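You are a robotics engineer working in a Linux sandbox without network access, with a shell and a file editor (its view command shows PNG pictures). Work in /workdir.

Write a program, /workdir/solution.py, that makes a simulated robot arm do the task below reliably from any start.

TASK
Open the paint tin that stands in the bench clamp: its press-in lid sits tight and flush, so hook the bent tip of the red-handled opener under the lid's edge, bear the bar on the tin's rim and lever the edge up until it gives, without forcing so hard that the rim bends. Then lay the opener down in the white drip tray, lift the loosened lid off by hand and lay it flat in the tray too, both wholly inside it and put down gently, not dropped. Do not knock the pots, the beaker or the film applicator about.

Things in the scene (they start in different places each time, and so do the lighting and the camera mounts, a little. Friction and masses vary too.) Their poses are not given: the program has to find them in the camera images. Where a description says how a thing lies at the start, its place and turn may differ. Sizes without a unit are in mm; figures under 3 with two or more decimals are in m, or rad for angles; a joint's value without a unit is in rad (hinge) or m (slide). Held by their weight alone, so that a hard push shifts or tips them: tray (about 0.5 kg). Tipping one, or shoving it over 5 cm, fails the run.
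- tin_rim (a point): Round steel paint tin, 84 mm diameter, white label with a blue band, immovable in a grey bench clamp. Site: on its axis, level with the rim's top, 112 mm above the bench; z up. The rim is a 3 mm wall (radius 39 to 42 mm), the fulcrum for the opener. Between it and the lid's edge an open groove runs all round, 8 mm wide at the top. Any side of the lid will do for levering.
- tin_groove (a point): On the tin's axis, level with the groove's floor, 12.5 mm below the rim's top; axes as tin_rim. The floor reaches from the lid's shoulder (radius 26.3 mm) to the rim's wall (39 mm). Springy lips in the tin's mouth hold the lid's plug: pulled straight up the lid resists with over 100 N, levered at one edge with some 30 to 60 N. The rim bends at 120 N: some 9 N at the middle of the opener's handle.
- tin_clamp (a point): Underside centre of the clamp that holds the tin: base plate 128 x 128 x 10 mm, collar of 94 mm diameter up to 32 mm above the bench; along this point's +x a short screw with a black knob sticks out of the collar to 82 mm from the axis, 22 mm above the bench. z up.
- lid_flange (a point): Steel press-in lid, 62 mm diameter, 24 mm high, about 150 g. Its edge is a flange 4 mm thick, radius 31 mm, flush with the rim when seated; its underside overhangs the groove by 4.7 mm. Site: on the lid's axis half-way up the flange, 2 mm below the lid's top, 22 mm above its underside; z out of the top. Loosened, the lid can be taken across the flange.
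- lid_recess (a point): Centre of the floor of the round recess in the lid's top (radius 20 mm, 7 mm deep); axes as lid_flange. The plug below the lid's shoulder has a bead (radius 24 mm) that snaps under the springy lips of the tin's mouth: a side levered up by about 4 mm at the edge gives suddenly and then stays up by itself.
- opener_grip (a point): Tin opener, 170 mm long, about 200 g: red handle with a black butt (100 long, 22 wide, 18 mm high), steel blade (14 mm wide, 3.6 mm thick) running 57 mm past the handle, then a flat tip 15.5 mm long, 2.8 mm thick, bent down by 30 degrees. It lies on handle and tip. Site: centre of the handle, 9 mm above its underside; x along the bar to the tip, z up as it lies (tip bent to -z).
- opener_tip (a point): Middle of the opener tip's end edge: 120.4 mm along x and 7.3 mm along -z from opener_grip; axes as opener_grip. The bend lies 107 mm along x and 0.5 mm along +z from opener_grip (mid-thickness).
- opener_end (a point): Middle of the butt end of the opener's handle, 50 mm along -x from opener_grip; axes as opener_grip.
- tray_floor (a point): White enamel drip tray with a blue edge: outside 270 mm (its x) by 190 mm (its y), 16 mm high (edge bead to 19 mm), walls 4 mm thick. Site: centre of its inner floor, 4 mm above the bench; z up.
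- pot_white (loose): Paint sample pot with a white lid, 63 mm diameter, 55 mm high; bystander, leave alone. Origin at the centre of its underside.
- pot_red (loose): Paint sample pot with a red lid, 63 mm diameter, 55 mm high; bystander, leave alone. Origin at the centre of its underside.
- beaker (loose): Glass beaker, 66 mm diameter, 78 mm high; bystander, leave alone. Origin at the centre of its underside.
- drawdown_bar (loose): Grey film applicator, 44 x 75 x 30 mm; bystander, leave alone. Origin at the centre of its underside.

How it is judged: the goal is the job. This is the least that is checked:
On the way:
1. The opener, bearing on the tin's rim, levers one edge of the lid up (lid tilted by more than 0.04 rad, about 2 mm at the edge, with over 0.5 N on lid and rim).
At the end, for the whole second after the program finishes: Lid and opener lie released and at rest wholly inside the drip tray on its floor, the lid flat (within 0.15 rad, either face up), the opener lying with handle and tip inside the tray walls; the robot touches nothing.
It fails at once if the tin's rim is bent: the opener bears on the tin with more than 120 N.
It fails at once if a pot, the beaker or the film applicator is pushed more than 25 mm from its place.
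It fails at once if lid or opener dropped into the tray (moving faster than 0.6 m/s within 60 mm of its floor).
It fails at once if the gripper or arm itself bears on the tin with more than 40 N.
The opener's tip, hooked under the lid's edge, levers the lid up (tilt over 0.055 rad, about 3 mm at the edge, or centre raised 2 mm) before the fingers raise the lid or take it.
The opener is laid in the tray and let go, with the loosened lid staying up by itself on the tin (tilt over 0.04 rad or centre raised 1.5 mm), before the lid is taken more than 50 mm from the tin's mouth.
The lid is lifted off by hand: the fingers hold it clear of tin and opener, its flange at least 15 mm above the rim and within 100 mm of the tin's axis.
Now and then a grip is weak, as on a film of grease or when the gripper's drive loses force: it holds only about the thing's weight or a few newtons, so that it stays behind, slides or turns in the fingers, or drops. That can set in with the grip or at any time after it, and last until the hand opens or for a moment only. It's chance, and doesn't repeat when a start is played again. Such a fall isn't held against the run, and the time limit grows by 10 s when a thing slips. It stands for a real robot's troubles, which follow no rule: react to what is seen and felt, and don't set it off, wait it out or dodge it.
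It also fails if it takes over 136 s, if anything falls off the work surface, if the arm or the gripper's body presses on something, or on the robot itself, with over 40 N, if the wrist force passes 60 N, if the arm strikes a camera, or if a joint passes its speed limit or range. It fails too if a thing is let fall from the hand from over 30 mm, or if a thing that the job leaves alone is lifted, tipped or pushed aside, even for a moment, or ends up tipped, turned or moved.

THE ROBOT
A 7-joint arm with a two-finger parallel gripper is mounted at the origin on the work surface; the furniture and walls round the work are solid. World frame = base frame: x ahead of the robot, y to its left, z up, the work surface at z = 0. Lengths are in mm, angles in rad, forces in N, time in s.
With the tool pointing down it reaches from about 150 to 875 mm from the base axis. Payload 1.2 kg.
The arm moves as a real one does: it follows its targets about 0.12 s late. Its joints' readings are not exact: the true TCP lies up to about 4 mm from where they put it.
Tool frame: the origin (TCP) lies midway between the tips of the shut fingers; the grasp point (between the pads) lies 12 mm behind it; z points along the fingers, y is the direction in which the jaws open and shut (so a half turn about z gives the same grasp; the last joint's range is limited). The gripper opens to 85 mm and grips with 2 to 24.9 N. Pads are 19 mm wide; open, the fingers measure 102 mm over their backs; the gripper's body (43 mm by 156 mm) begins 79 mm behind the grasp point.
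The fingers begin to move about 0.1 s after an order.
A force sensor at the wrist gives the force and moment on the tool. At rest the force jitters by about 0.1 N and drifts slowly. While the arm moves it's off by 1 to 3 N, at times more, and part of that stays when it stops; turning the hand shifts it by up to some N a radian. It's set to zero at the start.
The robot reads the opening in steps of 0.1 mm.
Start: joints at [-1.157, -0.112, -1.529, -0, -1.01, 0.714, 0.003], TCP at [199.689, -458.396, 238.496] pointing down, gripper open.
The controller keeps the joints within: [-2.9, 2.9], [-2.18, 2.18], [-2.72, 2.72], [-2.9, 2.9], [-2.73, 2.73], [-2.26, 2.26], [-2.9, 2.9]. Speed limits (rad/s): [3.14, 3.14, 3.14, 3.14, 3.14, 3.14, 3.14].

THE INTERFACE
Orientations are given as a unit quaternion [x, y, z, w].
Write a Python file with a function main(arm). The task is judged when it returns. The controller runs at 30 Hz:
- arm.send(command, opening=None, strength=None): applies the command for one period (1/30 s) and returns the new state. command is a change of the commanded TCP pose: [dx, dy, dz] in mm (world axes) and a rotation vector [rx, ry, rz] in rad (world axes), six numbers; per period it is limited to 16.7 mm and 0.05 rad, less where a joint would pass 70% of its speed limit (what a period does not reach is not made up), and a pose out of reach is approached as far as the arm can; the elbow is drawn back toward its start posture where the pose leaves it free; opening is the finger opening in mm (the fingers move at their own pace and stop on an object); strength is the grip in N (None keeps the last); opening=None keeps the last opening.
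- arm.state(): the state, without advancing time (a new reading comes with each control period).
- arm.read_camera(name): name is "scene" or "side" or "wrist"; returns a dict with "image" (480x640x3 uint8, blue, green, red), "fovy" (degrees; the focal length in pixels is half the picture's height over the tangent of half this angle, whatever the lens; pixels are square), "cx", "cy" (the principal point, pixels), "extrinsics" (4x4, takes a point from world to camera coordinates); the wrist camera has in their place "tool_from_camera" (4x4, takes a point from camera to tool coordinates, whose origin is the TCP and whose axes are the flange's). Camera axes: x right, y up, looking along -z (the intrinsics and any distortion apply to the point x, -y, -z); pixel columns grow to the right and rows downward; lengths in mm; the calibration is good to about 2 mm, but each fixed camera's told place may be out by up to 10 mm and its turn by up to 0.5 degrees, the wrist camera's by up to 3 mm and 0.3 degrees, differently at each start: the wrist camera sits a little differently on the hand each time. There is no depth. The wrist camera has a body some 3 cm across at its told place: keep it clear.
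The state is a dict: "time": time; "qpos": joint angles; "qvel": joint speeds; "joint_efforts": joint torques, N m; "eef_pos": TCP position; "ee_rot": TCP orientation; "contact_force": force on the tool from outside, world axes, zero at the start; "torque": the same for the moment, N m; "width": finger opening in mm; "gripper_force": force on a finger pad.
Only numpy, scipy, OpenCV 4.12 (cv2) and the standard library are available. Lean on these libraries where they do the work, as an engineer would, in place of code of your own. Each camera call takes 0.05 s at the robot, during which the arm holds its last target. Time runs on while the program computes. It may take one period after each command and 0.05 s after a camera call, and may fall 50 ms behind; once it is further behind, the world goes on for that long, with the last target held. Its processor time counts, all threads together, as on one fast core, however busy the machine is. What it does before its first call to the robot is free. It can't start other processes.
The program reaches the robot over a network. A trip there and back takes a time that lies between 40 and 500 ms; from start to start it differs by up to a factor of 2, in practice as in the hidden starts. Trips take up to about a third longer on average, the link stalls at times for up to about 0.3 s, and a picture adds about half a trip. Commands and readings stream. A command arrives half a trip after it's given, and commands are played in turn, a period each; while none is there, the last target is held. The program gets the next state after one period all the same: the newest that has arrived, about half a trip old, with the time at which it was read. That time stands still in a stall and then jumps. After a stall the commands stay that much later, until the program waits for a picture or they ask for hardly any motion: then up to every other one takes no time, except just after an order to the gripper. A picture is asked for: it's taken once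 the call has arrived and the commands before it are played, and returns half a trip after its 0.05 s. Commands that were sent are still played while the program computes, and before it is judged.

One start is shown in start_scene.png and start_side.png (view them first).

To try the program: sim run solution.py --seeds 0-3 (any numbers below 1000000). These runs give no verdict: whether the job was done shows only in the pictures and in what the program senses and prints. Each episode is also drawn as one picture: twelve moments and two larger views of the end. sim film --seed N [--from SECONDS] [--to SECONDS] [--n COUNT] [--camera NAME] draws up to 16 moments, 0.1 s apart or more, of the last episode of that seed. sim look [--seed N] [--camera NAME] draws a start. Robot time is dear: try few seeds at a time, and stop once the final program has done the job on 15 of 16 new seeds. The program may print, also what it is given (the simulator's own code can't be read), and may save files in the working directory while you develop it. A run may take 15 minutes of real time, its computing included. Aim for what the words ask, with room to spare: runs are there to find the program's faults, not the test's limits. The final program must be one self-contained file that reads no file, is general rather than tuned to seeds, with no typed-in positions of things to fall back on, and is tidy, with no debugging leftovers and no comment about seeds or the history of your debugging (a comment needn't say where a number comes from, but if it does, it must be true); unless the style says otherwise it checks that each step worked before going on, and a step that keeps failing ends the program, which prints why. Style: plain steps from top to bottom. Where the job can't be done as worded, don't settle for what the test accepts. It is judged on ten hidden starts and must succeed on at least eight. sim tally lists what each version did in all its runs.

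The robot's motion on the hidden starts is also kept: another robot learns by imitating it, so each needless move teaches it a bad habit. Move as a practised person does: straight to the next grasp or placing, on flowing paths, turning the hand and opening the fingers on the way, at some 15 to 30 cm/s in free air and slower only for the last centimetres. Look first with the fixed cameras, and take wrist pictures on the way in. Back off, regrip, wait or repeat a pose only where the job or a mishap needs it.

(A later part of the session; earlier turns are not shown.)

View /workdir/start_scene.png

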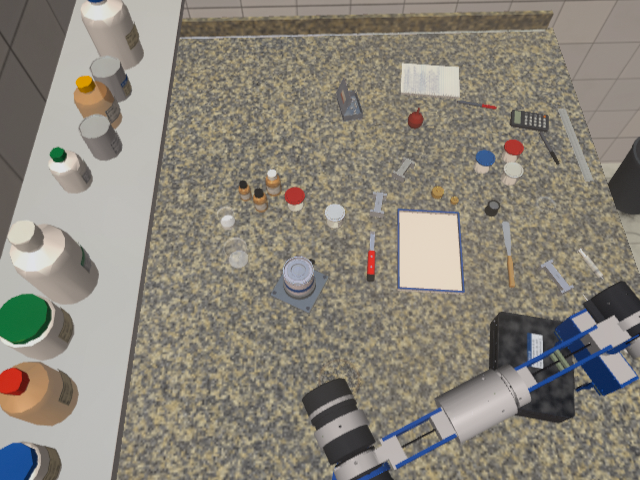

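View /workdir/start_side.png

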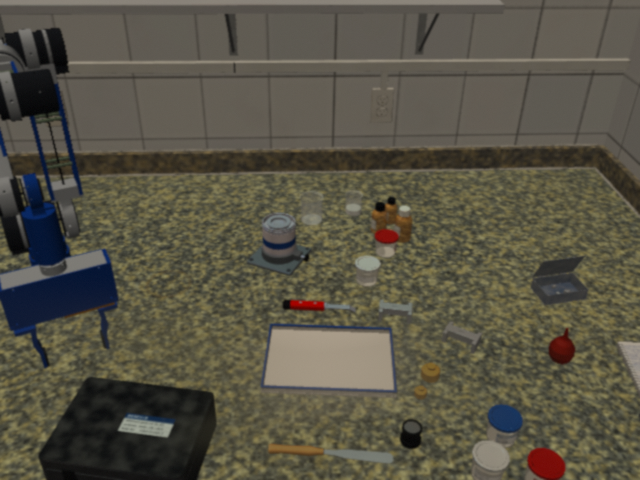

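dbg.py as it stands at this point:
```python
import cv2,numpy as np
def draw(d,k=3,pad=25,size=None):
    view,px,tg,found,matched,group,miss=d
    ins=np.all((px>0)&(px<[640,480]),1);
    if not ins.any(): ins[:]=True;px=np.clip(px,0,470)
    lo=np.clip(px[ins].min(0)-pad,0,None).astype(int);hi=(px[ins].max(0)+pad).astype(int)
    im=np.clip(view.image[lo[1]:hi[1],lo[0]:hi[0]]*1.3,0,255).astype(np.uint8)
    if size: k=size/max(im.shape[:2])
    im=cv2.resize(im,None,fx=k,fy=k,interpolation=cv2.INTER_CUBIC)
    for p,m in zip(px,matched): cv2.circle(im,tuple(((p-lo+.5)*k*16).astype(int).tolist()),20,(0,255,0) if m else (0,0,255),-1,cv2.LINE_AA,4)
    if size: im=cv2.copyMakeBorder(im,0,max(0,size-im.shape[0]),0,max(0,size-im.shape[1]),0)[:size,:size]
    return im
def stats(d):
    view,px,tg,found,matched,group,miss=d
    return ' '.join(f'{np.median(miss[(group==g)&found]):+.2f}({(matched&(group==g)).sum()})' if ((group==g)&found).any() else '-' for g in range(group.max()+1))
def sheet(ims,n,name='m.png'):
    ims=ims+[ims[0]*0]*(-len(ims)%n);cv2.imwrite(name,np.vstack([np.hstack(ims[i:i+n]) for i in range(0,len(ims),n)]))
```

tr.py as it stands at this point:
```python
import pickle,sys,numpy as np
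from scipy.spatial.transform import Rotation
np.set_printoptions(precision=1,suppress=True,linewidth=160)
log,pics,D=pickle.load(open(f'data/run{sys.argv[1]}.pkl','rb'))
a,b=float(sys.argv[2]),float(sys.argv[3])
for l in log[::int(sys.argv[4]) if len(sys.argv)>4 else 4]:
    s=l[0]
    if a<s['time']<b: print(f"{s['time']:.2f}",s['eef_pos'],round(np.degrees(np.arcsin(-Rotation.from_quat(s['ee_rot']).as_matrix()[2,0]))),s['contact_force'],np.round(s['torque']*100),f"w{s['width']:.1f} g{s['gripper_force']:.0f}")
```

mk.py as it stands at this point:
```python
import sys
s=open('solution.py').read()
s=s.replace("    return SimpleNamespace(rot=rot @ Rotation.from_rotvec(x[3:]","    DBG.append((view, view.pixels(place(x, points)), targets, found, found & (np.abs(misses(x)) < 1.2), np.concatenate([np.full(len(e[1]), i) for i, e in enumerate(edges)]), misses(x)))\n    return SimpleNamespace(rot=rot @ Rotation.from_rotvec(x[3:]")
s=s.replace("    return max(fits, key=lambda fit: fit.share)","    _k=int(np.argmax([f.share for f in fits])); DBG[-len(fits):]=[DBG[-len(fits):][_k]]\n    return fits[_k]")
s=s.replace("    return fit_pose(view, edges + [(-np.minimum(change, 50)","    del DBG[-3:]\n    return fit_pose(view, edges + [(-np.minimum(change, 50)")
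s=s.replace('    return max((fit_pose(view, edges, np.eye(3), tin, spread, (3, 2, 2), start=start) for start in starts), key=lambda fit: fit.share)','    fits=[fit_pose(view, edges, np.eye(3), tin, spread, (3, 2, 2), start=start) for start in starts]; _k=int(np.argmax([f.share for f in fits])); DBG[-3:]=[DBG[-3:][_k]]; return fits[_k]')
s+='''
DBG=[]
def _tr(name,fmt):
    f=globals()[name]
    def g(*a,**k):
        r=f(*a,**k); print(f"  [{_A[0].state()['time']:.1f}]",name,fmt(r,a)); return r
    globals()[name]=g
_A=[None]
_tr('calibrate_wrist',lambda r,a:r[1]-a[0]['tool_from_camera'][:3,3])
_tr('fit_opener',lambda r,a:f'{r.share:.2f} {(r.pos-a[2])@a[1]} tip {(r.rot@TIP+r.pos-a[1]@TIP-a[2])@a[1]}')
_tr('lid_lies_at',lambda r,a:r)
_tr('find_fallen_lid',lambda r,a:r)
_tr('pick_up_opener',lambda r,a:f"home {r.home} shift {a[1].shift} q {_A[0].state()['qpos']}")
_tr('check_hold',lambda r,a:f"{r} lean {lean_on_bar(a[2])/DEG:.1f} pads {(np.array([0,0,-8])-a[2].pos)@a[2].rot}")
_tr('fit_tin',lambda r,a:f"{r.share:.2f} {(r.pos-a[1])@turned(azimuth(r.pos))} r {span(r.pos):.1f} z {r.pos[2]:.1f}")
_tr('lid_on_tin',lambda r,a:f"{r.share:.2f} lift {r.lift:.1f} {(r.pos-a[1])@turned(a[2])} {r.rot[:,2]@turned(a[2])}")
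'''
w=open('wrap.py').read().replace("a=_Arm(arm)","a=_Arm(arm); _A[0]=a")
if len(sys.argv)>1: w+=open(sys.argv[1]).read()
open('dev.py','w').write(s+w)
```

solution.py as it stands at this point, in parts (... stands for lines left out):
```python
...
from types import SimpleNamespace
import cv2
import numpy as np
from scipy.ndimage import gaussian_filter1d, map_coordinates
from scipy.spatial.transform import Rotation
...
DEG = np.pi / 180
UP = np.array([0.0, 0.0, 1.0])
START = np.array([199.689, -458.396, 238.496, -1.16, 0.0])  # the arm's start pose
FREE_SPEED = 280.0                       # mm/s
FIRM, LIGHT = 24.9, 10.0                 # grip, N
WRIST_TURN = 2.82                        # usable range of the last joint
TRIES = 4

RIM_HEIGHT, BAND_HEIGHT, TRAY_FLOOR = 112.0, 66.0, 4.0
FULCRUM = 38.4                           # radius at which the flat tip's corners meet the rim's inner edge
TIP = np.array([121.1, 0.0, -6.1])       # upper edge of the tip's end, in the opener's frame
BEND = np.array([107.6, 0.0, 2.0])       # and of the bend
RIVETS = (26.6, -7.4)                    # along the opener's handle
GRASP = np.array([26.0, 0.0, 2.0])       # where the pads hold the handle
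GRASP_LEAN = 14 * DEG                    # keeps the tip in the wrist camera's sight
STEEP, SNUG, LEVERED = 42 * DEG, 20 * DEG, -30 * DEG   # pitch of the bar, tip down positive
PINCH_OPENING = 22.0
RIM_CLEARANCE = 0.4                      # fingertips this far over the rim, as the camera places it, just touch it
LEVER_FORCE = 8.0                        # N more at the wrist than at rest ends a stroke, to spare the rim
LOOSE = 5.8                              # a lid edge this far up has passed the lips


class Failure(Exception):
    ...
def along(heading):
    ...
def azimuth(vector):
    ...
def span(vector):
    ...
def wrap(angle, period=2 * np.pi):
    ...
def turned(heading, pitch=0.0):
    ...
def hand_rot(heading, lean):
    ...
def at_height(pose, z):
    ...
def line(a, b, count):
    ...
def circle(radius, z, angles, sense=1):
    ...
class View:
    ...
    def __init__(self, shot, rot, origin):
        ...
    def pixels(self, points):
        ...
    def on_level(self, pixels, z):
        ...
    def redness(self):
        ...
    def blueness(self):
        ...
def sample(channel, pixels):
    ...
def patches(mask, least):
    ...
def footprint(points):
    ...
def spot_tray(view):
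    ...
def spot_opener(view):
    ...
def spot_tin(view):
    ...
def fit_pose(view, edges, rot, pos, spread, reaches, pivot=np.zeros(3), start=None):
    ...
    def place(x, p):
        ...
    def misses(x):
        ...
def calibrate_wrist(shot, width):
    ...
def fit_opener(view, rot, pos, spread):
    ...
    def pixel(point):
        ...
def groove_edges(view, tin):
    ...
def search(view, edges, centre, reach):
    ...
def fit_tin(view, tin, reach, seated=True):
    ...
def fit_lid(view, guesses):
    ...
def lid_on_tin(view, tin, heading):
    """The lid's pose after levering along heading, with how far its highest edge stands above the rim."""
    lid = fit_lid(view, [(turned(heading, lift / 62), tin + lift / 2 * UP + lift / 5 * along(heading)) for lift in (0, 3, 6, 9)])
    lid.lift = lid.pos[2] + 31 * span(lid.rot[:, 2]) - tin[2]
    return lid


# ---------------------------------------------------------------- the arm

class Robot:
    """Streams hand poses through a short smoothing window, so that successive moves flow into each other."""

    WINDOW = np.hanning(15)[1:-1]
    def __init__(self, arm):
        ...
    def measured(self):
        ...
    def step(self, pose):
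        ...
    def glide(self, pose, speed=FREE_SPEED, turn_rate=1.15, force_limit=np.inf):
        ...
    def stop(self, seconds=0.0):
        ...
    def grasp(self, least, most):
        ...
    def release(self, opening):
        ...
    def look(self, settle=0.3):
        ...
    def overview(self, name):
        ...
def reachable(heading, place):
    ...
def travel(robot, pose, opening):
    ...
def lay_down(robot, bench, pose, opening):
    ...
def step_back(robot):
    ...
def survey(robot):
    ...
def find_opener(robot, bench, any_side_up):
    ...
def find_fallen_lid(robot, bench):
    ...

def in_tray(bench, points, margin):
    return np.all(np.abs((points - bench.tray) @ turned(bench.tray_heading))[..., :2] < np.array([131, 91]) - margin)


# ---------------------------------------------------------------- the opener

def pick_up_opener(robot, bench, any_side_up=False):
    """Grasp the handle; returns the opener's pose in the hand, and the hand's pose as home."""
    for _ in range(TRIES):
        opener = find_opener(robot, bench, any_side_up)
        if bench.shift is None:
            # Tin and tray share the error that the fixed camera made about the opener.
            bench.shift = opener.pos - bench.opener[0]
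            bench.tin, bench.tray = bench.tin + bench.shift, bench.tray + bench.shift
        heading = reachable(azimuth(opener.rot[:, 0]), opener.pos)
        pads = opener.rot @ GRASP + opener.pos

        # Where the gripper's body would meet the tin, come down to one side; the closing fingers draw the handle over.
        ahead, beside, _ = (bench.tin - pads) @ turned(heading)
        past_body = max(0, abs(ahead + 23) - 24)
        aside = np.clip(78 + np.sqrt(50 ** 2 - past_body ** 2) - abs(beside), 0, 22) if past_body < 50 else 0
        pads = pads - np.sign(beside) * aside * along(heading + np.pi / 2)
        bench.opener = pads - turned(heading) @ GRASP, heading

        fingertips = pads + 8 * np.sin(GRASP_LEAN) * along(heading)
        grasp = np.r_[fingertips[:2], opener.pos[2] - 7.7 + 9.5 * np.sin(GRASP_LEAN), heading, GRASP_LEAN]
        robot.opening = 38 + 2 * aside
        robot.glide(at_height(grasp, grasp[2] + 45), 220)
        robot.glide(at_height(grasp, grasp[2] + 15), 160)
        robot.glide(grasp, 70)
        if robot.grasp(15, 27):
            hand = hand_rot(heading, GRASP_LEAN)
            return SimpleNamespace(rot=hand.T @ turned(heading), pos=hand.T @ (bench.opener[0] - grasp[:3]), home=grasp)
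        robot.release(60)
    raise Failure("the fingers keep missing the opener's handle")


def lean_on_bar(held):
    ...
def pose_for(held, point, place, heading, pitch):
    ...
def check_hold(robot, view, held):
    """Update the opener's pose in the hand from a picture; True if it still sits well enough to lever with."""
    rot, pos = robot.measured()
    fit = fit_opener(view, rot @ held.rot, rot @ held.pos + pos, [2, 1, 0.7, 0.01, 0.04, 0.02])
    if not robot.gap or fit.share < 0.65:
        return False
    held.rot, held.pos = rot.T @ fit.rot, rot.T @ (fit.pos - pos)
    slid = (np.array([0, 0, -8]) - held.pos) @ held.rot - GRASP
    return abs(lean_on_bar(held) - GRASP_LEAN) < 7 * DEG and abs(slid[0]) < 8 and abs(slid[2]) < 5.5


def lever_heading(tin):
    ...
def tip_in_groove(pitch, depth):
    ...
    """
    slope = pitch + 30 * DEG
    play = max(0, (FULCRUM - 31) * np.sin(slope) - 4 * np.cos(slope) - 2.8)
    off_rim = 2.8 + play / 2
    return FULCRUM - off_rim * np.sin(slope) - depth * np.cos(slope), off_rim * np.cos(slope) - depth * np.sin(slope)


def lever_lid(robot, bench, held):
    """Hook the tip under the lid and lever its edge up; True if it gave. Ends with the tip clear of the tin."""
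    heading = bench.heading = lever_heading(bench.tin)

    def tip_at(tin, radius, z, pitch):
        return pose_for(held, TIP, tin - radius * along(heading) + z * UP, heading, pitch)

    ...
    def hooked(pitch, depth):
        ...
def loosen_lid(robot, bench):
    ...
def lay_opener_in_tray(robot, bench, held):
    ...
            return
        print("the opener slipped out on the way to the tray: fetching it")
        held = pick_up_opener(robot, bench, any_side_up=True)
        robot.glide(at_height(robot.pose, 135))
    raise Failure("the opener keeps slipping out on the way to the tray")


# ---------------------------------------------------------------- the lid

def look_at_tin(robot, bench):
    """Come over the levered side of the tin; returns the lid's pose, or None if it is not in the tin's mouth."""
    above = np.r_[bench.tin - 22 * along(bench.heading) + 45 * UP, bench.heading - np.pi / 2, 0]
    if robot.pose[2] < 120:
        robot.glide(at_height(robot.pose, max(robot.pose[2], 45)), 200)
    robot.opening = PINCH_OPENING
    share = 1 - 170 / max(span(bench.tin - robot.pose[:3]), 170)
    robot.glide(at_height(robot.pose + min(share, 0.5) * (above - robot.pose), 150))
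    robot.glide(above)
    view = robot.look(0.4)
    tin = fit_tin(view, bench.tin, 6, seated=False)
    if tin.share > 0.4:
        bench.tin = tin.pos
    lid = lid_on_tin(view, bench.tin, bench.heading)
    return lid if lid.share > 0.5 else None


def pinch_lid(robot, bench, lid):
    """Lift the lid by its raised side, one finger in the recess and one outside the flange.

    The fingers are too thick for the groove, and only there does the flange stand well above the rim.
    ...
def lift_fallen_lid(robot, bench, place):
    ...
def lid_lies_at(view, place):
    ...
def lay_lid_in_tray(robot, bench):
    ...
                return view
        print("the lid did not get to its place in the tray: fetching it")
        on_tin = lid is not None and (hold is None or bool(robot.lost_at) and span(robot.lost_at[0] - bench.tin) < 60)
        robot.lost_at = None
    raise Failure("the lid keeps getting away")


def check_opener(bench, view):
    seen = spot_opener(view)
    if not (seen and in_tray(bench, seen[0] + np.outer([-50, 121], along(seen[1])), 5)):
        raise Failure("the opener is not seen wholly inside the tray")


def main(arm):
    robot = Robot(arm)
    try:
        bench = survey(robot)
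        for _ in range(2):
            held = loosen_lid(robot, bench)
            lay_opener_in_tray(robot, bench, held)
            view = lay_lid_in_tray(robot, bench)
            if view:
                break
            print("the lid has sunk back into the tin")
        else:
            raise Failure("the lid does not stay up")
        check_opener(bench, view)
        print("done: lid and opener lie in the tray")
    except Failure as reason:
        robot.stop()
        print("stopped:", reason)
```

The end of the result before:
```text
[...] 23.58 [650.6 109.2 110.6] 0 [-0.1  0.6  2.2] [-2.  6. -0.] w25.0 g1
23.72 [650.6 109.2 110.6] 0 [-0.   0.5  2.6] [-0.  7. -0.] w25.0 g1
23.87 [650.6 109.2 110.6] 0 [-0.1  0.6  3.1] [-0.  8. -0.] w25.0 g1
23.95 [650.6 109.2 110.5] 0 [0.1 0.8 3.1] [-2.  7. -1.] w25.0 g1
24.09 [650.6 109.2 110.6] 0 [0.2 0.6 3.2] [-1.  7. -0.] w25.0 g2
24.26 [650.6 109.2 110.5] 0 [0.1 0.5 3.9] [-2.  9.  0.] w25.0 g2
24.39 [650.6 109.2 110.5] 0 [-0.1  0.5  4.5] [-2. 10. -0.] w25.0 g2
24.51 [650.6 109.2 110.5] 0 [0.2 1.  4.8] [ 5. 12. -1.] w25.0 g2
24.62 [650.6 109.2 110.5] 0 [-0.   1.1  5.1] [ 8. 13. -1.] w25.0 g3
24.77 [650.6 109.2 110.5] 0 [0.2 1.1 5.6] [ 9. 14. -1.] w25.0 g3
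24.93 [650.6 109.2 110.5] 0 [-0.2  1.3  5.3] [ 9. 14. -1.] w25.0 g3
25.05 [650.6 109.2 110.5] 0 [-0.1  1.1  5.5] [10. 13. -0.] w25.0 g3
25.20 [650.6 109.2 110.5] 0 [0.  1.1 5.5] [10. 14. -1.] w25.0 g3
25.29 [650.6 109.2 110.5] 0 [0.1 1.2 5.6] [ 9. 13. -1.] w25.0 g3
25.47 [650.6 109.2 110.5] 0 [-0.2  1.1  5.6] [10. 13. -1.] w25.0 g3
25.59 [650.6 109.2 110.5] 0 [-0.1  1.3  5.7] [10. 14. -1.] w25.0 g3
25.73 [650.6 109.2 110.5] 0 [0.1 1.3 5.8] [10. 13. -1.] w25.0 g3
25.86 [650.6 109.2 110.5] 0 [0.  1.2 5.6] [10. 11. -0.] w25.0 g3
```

```bash
cd /workdir; cp solution.py sol_bak.py; python3 - <<'E'
s=open('solution.py').read()
a=s.index("def lever_lid(");b=s.index("# ---------------------------------------------------------------- the lid")
s=s[:a]+'''def tip_at(bench, held, radius, z, pitch):
    """The hand pose that brings the tip's end to this radius and height over the rim, on the side that is levered."""
    return pose_for(held, TIP, bench.tin - radius * along(bench.heading) + z * UP, bench.heading, pitch)


def hooked(bench, held, pitch, depth):
    """The hand pose with the tip in the groove, corrected for the arm's error at this pitch."""
    return tip_at(bench, held, *tip_in_groove(pitch, depth), pitch) + np.r_[bench.drift * (pitch - LEVERED) / (STEEP - LEVERED), 0, 0]


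def stroke(bench, held, lag=0):
    """The poses from the steep dip into the groove to the end of the levering; lag pushes the tip in further on the way."""
    pitches = np.linspace(STEEP, LEVERED, 21)
    depths = np.interp(pitches, [LEVERED, -22 * DEG, 0, SNUG, STEEP], [12.2, 12.1 + lag, 11.6 + lag, 11.5, 8.0])
    return [hooked(bench, held, pitch, depth) for pitch, depth in zip(pitches, depths)]


def unhook(robot, bench, held, raised):
    """Draw the tip out from under a raised lid, or else swing it back the way it came."""
    if raised:
        moves = [(hooked(bench, held, -24 * DEG, 3), 40, 0.5), (tip_at(bench, held, 54, 18, -14 * DEG), 130, 0.8)]
    else:
        moves = [(pose, 80, 0.6) for pose in stroke(bench, held)[::-1] if pose[4] < robot.pose[4]]
        moves += [(hooked(bench, held, STEEP, -4), 30), (tip_at(bench, held, *HOVER), 150)]
    for move in moves:
        if robot.gap:
            robot.glide(*move)


def lever_lid(robot, bench, held):
    """Hook the tip under the lid and lever its edge up; True if it gave. Ends with the tip clear of the tin."""
    # Carry the opener to the tin and measure both.
    bench.heading = lever_heading(bench.tin)
    hover = tip_at(bench, held, *HOVER)
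    share = np.clip((span(bench.tin - robot.pose[:3]) - 170) / 400, 0, 0.4)
    climb = at_height(robot.pose + share * (hover - robot.pose), hover[2])
    if not (robot.glide(at_height(robot.pose, max(robot.pose[2], 65)), 220) and robot.glide(climb) and robot.glide(hover)):
        return False
    view = robot.look(0.4)
    if not check_hold(robot, view, held):
        return False
    tin = fit_tin(view, bench.tin, 15, bench.seated)
    if tin.share < 0.4:
        raise Failure("the wrist camera does not find the tin's groove")
    bench.tin = tin.pos
    bench.tray[2] = bench.tin[2] - RIM_HEIGHT + TRAY_FLOOR
    if not bench.seated and is_loose(lid_on_tin(view, bench.tin, bench.heading)):
        return True

    # Tilt the bar over the groove and measure again.
    robot.glide(tip_at(bench, held, 35.5, 8, STEEP), 150, 0.9)
    view = robot.look()
    tin = fit_tin(view, bench.tin, 5, bench.seated)
    if not check_hold(robot, view, held) or tin.share < 0.4:
        robot.glide(hover, 150)
        return False
    # The base joint overshoots on tiny moves, so only reach and height are corrected a second time.
    outward = turned(azimuth(bench.tin))
    bench.drift = outward @ ((tin.pos - bench.tin) @ outward * [1, 0, 1])

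    # Dip into the groove, swing the tip under the flange and bear down on the rim.
    # A base joint that has to turn for this trails behind, which would draw the tip out.
    dip, *swing = stroke(bench, held, lag=6 * np.sin(bench.heading - azimuth(bench.tin)))
    bench.seated = False
    if robot.glide(hooked(bench, held, STEEP, -4), 30) and robot.glide(dip, 25):
        for pose in swing:
            if not robot.glide(pose, 80, 0.47, LEVER_FORCE):
                break
    view = robot.look(0.2)
    lid = lid_on_tin(view, fit_tin(view, bench.tin, 4, seated=False).pos, bench.heading)
    print(f"lid edge levered up by {lid.lift:.1f} mm")
    unhook(robot, bench, held, is_loose(lid))
    return is_loose(lid)


def take_opener_from_tin(robot, bench):
    """Grasp an opener that was left hanging by its tip in the tin and draw it out; returns the hold, or None."""
    hand = hand_rot(0, GRASP_LEAN)
    held = SimpleNamespace(rot=hand.T, pos=PADS - hand.T @ GRASP)

    def backed_off(pose, distance):
        return pose - np.r_[distance * hand_rot(*pose[3:])[:, 2], 0, 0]

    over = backed_off(hooked(bench, held, -5 * DEG, 11), 45)
    travel(robot, over, 60)
    view = robot.look()
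    fits = []
    for pitch in np.arange(-42, 12, 6) * DEG:
        radius, z = tip_in_groove(pitch, 11)
        for yaw in (0, -0.1, 0.1):
            rot = turned(bench.heading + yaw, pitch)
            fits.append(fit_opener(view, rot, bench.tin - radius * along(bench.heading) + z * UP - rot @ TIP, [3, 3, 3, 0.03, 0.05, 0.05]))
    opener = max(fits, key=lambda fit: fit.share)
    if opener.share < 0.7:
        return None
    pitch = -np.arcsin(opener.rot[2, 0])
    grasp = pose_for(held, GRASP, opener.rot @ GRASP + opener.pos, azimuth(opener.rot[:, 0]), pitch)
    robot.glide(backed_off(grasp, 25), 150)
    robot.glide(grasp, 60)
    if not robot.grasp(15, 27):
        raise Failure("the fingers miss the opener that hangs in the tin")
    unhook(robot, bench, held, raised=pitch < -15 * DEG)
    return held


def fetch_opener(robot, bench, any_side_up=False):
    """Take the opener from wherever it is; returns its pose in the hand."""
    for _ in range(TRIES):
        if bench.seated or not robot.lost_at or span(robot.lost_at[0] - bench.tin) > 190:
            break
        held = take_opener_from_tin(robot, bench)
        if held is None:
            break
        if robot.gap:
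            robot.lost_at = None
            return held
    return pick_up_opener(robot, bench, any_side_up)


def loosen_lid(robot, bench):
    """Take the opener and lever the lid, with a fresh grip after each failed try; returns the hold."""
    for _ in range(TRIES):
        held = fetch_opener(robot, bench)
        if lever_lid(robot, bench, held):
            return held
        print("the opener slipped or the lid did not give: taking a fresh grip")
        lay_down(robot, bench, bench.picked_at, 45)
    raise Failure("the lid does not give")


def lay_opener_in_tray(robot, bench, held=None):
    """Lay the opener along one side of the tray, fetching it first if it is not in the hand."""
    place = bench.tray + turned(bench.tray_heading) @ [-35, -42, 9.5]
    for _ in range(TRIES):
        if held is None:
            held = fetch_opener(robot, bench, any_side_up=True)
            robot.glide(at_height(robot.pose, 135))
        if lay_down(robot, bench, pose_for(held, np.zeros(3), place, bench.tray_heading, 0), 40):
            bench.opener = place, bench.tray_heading
            return
        print("the opener slipped out on the way to the tray: fetching it")
        held = None
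    raise Failure("the opener keeps slipping out on the way to the tray")


def check_opener(robot, bench, view):
    """Make sure that handle and tip lie inside the tray's walls, laying the opener down afresh if they do not."""
    seen = spot_opener(view)
    for _ in range(TRIES):
        if seen and in_tray(bench, seen[0] + np.outer([-50, 121], along(seen[1])), 5):
            return
        if seen:
            print("the opener is not wholly inside the tray: laying it down afresh")
            bench.opener = seen
            lay_opener_in_tray(robot, bench)
        opener = find_opener(robot, bench, any_side_up=True)
        seen = opener.pos, azimuth(opener.rot[:, 0])
    raise Failure("the opener does not stay wholly inside the tray")


'''+s[b:]
a=s.index("def check_opener(bench, view)");b=s.index("def main(")
s=s[:a]+s[b:]
s=s.replace("check_opener(bench, view)","check_opener(robot, bench, view)")
s=s.replace("def pick_up_opener(robot, bench, any_side_up=False):","def pick_up_opener(robot, bench, any_side_up):")
s=s.replace('''"""Grasp the handle; returns the opener's pose in the hand, and the hand's pose as home."""''','''"""Grasp the handle where it lies; returns the opener's pose in the hand."""''')
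s=s.replace('''            hand = hand_rot(heading, GRASP_LEAN)
            return SimpleNamespace(rot=hand.T @ turned(heading), pos=hand.T @ (bench.opener[0] - grasp[:3]), home=grasp)''','''            hand, bench.picked_at = hand_rot(heading, GRASP_LEAN), grasp
            return SimpleNamespace(rot=hand.T @ turned(heading), pos=hand.T @ (bench.opener[0] - grasp[:3]))''')
s=s.replace("(np.array([0, 0, -8]) - held.pos)","(PADS - held.pos)")
s=s.replace("GRASP_LEAN = 14","PADS = np.array([0.0, 0.0, -8.0])        # the same point in the hand's frame\nGRASP_LEAN = 14")
s=s.replace("PINCH_OPENING = 22.0","HOVER = 42.0, 28.0, 0.0                  # radius and height of the tip and pitch of the bar, clear of the tin\nPINCH_OPENING = 22.0")
s=s.replace('''    return lid


# ---------------------------------------------------------------- the arm''','''    return lid


def is_loose(lid):
    return lid.share > 0.5 and lid.lift > LOOSE


# ---------------------------------------------------------------- the arm''')
open('solution.py','w').write(s)
m=open('mk.py').read()
m=m.replace("home {r.home}","home {a[1].picked_at}").replace("_tr('fit_opener',lambda r,a:f'{r.share:.2f} {(r.pos-a[2])@a[1]} tip {(r.rot@TIP+r.pos-a[1]@TIP-a[2])@a[1]}')","_tr('fit_opener',lambda r,a:f'{r.share:.2f} pitch {-np.arcsin(r.rot[2,0])/DEG:.1f} {(r.pos-a[2])@a[1]} tip {(r.rot@TIP+r.pos-a[1]@TIP-a[2])@a[1]}')")
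open('mk.py','w').write(m)
E
echo "npic==4&lean>12 slack npic>4&lean<32" > mode.txt; python3 mk.py weak.py; sim run dev.py --seeds 1 | grep -vE "calibrate|fit_opener 0.[0-6]"
```

```text
seed 1: ran (37.7 s, 0.16 s of it while the program computed)
  peaks (forces smoothed over 0.04 s; joint_speed as a share of its limit): {'wrist_N': 4.34, 'joint_speed': 0.47}
  printed:
      [3.6] fit_opener 1.00 pitch -0.0 [-0.09 -0.4  -0.98] tip [-0.09 -0.2  -0.93]
      [5.4] pick_up_opener home [614.45 -46.86   2.62  -1.43   0.24] shift [-1.03 -2.96 -0.98] q [ 0.08  0.29 -1.61 -0.26 -0.75  0.49  1.6 ]
      [8.6] fit_opener 0.99 pitch -0.1 [-0.42 -0.05 -0.5 ] tip [-0.41  0.1  -0.3 ]
      [8.6] check_hold True lean 13.9 pads [26.42  0.02  2.81]
      [8.6] fit_tin 0.92 [ 0.55 -0.83 -1.19] r 679.2 z 109.8
      [10.5] fit_tin 0.99 [-0.79  3.1   0.51] r 678.4 z 110.3
      [10.5] fit_opener 0.92 pitch 42.0 [ 0.06 -0.02 -0.29] tip [ 0.05 -0.1  -0.52]
      [10.6] check_hold True lean 14.0 pads [26.36  0.06  3.14]
      ** induced at 13.3
      [14.8] fit_tin 0.91 [0.2  1.63 1.87] r 679.4 z 111.7
      [14.8] lid_on_tin 0.93 lift 7.5 [1.91 0.99 3.25] [0.13 0.04 0.99]
    lid edge levered up by 7.5 mm
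    the opener slipped out on the way to the tray: fetching it
      [23.5] pick_up_opener home [563.74  98.01   7.6    0.14   0.24] shift [-1.03 -2.96 -0.98] q [ 0.19  0.01 -1.91 -0.01 -0.72  0.26  0.06]
      [29.9] fit_tin 0.94 [-0.57  2.08 -0.28] r 678.6 z 109.5
      [29.9] lid_on_tin 0.73 lift 8.6 [2.77 0.52 3.84] [0.14 0.06 0.99]
      [36.2] lid_lies_at True
    done: lid and opener lie in the tray
    saved run 22
seed 1 drawn, picture: /workdir/pics/film_26_1.png
1 run
```

```bash
cd /workdir; python3 - <<'E'
import pickle,cv2,numpy as np
from dbg import sheet
log,pics,D=pickle.load(open('data/run22.pkl','rb'))
sheet([p[1]['image'] for p in pics[4:]],3)
E
python3 tr.py 22 15.3 24 6
```

View /workdir/m.png

```text
15.51 [556.7 100.6  66.9] 42 [-0.2  1.8  0.5] [-3. 33. -0.] w25.0 g0
15.69 [552.3 100.   74.7] 39 [-0.3  1.6 -0.2] [-3. 31. -2.] w25.0 g0
15.88 [544.2  98.7  82.4] 36 [-0.7  1.1 -0.2] [-3. 32. -2.] w25.0 g0
16.09 [533.4  91.1 102.8] 30 [-1.1  1.5  0.1] [ 3. 25.  0.] w25.0 g0
16.31 [536.6  49.1 117. ] 27 [0.1 2.6 0.5] [ 0. 22. -1.] w25.0 g0
16.50 [546.   -2.1 126.4] 25 [-0.5  1.2  0.2] [ 1. 21. -2.] w19.7 g0
16.70 [556.  -57.  131.3] 23 [0.1 1.9 0.5] [ 2. 19. -2.] w1.0 g0
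16.88 [ 564.4 -105.2  122.5] 22 [-0.3  1.7  0.1] [ 1. 18. -2.] w0.5 g0
17.10 [ 573.7 -164.8  107.1] 20 [ 0.1  1.7 -0.3] [ 2. 16. -2.] w0.5 g0
17.30 [ 577.2 -184.7  120.6] 19 [0.9 0.2 0.1] [-5.  9. -4.] w17.7 g0
17.50 [ 566.7 -149.1  135.4] 18 [0.7 1.4 0.4] [-1. 12. -2.] w43.5 g0
17.68 [ 549.2 -103.2  133. ] 16 [-0.1  1.2  0.3] [ 1. 14. -2.] w66.3 g0
17.89 [530.6 -46.3 130.1] 15 [0.9 5.  1.1] [22. 11.  3.] w84.1 g0
18.46 [521.2 -34.8 125.2] 14 [0.1 1.1 0.6] [ 1. 12. -2.] w84.6 g0
18.73 [521.  -35.3 125. ] 14 [0.1 1.4 0.3] [ 1. 12. -3.] w84.6 g0
18.92 [521.  -35.2 125. ] 14 [0.1 1.1 0.4] [ 1. 12. -2.] w84.6 g0
19.09 [521.6 -16.2 123.6] 14 [-0.3  1.  -0.2] [-1. 13. -3.] w84.6 g0
19.32 [528.   44.6 122.8] 14 [0.6 0.7 0.3] [-3. 11. -3.] w84.6 g0
19.52 [532.6  96.8 122.9] 14 [-0.1  1.2 -0.1] [-4. 11. -2.] w84.6 g0
20.10 [537.  105.  124.8] 14 [-0.2  1.8 -0.1] [-4. 11. -2.] w84.6 g0
20.35 [537.1 105.4 125. ] 14 [-0.   1.6  0.1] [-4. 10. -2.] w84.6 g0
20.54 [537.2 105.2 124.9] 14 [0.  1.8 0.5] [-4. 11. -3.] w84.6 g0
20.74 [539.  102.7 126.7] 14 [-0.1  1.6  0.4] [-3.  9. -1.] w84.6 g0
20.94 [537.1 101.5 127. ] 14 [ 0.   1.5 -0.1] [-0. 12. -3.] w84.6 g0
21.12 [535.8 100.3 127.1] 14 [0.2 1.7 0.4] [ 0. 12. -3.] w84.6 g0
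21.75 [533.2  95.4 125.2] 14 [0.3 1.4 0.5] [ 2. 12. -2.] w84.6 g0
21.93 [533.1  94.8 125.1] 14 [0.2 1.6 0.2] [ 2. 12. -2.] w84.6 g0
22.15 [533.   94.2 124.7] 14 [-0.1  1.6  0.6] [ 3. 13. -2.] w77.5 g0
22.30 [538.9  95.  115.4] 14 [0.5 1.5 1.2] [ 2. 12. -2.] w58.8 g0
22.49 [551.9  96.4  81.6] 14 [-0.1  0.7  1.3] [ 2. 12. -2.] w39.2 g0
22.75 [563.3  94.8  36.4] 14 [0.7 1.2 0.1] [ 1. 11. -2.] w38.0 g0
22.95 [563.5  96.8  15. ] 14 [0.5 1.9 0.8] [ 1. 13. -2.] w38.0 g0
23.15 [563.7  98.3   8.3] 14 [-0.1  1.5  0.4] [ 1. 12. -2.] w38.0 g0
23.31 [564.   98.6   8. ] 14 [0.2 1.3 0.3] [ 1. 12. -2.] w28.0 g0
23.54 [563.5  99.7   7.8] 14 [-0.2  1.8  0.6] [ 6. 13. -2.] w16.0 g29
23.74 [563.6  99.5   7.8] 14 [-0.2  1.9  0.3] [10. 12.  0.] w16.0 g29
23.92 [563.7  98.8   7.8] 14 [-0.2  1.9  0.3] [11. 12.  1.] w16.0 g29
```

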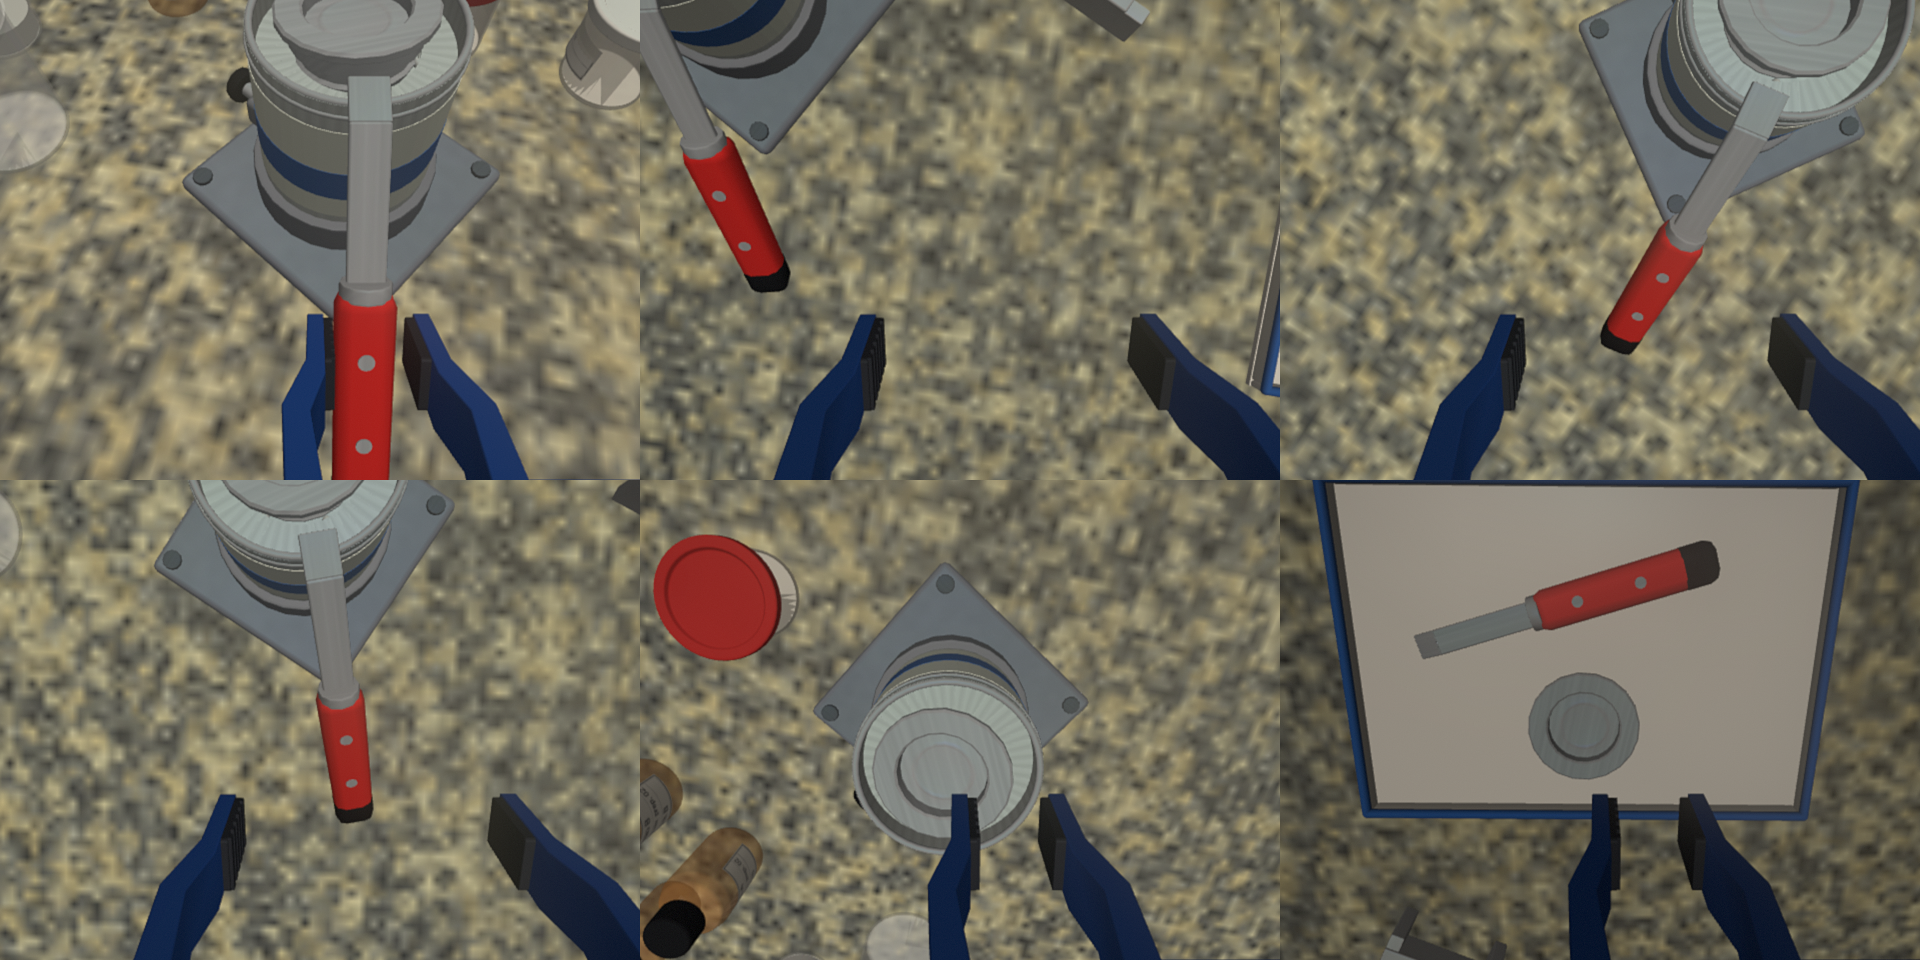

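```bash
cd /workdir; python3 - <<'E'
s=open('solution.py').read()
a=s.index("def take_opener_from_tin(");b=s.index("    def backed_off")
s=s[:a]+'''def take_opener_from_tin(robot, bench):
    """Grasp an opener that was left hanging or leaning with its tip in the tin and draw it out; returns the hold, or None."""
    def hold(lean):
        return SimpleNamespace(rot=hand_rot(0, lean).T, pos=PADS - hand_rot(0, lean).T @ GRASP)

'''+s[b:]
s=s.replace('''    over = backed_off(hooked(bench, held, -5 * DEG, 11), 45)
    travel(robot, over, 60)
''','''    travel(robot, backed_off(hooked(bench, hold(GRASP_LEAN), -5 * DEG, 11), 45), 60)
''')
s=s.replace('''    grasp = pose_for(held, GRASP, opener''','''    held = hold(GRASP_LEAN + min(0, pitch - LEVERED))
    grasp = pose_for(held, GRASP, opener''')
s=s.replace("bench.tin) > 190","bench.tin) > 240")
s=s.replace("np.arange(-42, 12, 6)","np.arange(-45, 12, 5)")
open('solution.py','w').write(s)
E
python3 mk.py weak.py; sim run dev.py --seeds 1 | grep -vE "calibrate|fit_opener 0.[0-5]"
```

```text
seed 1: ran (36.95 s, 1.17 s of it while the program computed)
  peaks (forces smoothed over 0.04 s; joint_speed as a share of its limit): {'wrist_N': 3.75, 'joint_speed': 0.4}
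  printed:
      [3.6] fit_opener 1.00 pitch -0.0 [-0.09 -0.4  -0.98] tip [-0.09 -0.2  -0.93]
      [5.4] pick_up_opener home [614.45 -46.86   2.62  -1.43   0.24] shift [-1.03 -2.96 -0.98] q [ 0.08  0.29 -1.61 -0.26 -0.75  0.49  1.6 ]
      [8.6] fit_opener 0.99 pitch -0.1 [-0.42 -0.05 -0.5 ] tip [-0.41  0.1  -0.3 ]
      [8.6] check_hold True lean 13.9 pads [26.42  0.02  2.81]
      [8.6] fit_tin 0.92 [ 0.55 -0.83 -1.19] r 679.2 z 109.8
      [10.6] fit_tin 0.99 [-0.78  3.11  0.53] r 678.4 z 110.4
      [10.6] fit_opener 0.89 pitch 42.1 [ 0.06 -0.02 -0.3 ] tip [ 0.04 -0.1  -0.58]
      [10.6] check_hold True lean 14.0 pads [26.36  0.06  3.17]
      ** induced at 13.2
      [14.8] fit_tin 0.92 [0.15 1.61 1.69] r 679.4 z 111.5
      [14.8] lid_on_tin 0.93 lift 7.3 [1.88 0.89 3.2 ] [0.13 0.03 0.99]
    lid edge levered up by 7.3 mm
    the opener slipped out on the way to the tray: fetching it
      [18.9] fit_opener 1.00 pitch -41.7 [-3.39 -1.   11.23] tip [-3.93 -1.08  4.35]
      [19.0] fit_opener 1.00 pitch -42.0 [-3.9  -0.96  1.6 ] tip [-3.76 -1.    5.77]
      [19.1] fit_opener 1.00 pitch -42.3 [-3.51 -0.91 -7.94] tip [-3.72 -0.9   7.44]
      [29.0] fit_tin 0.93 [-0.56  1.96 -0.41] r 678.7 z 109.4
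      [29.0] lid_on_tin 0.76 lift 8.3 [2.75 0.49 3.71] [0.14 0.06 0.99]
      [35.4] lid_lies_at True
    done: lid and opener lie in the tray
    saved run 23
seed 1 drawn, picture: /workdir/pics/film_27_1.png
1 run
```

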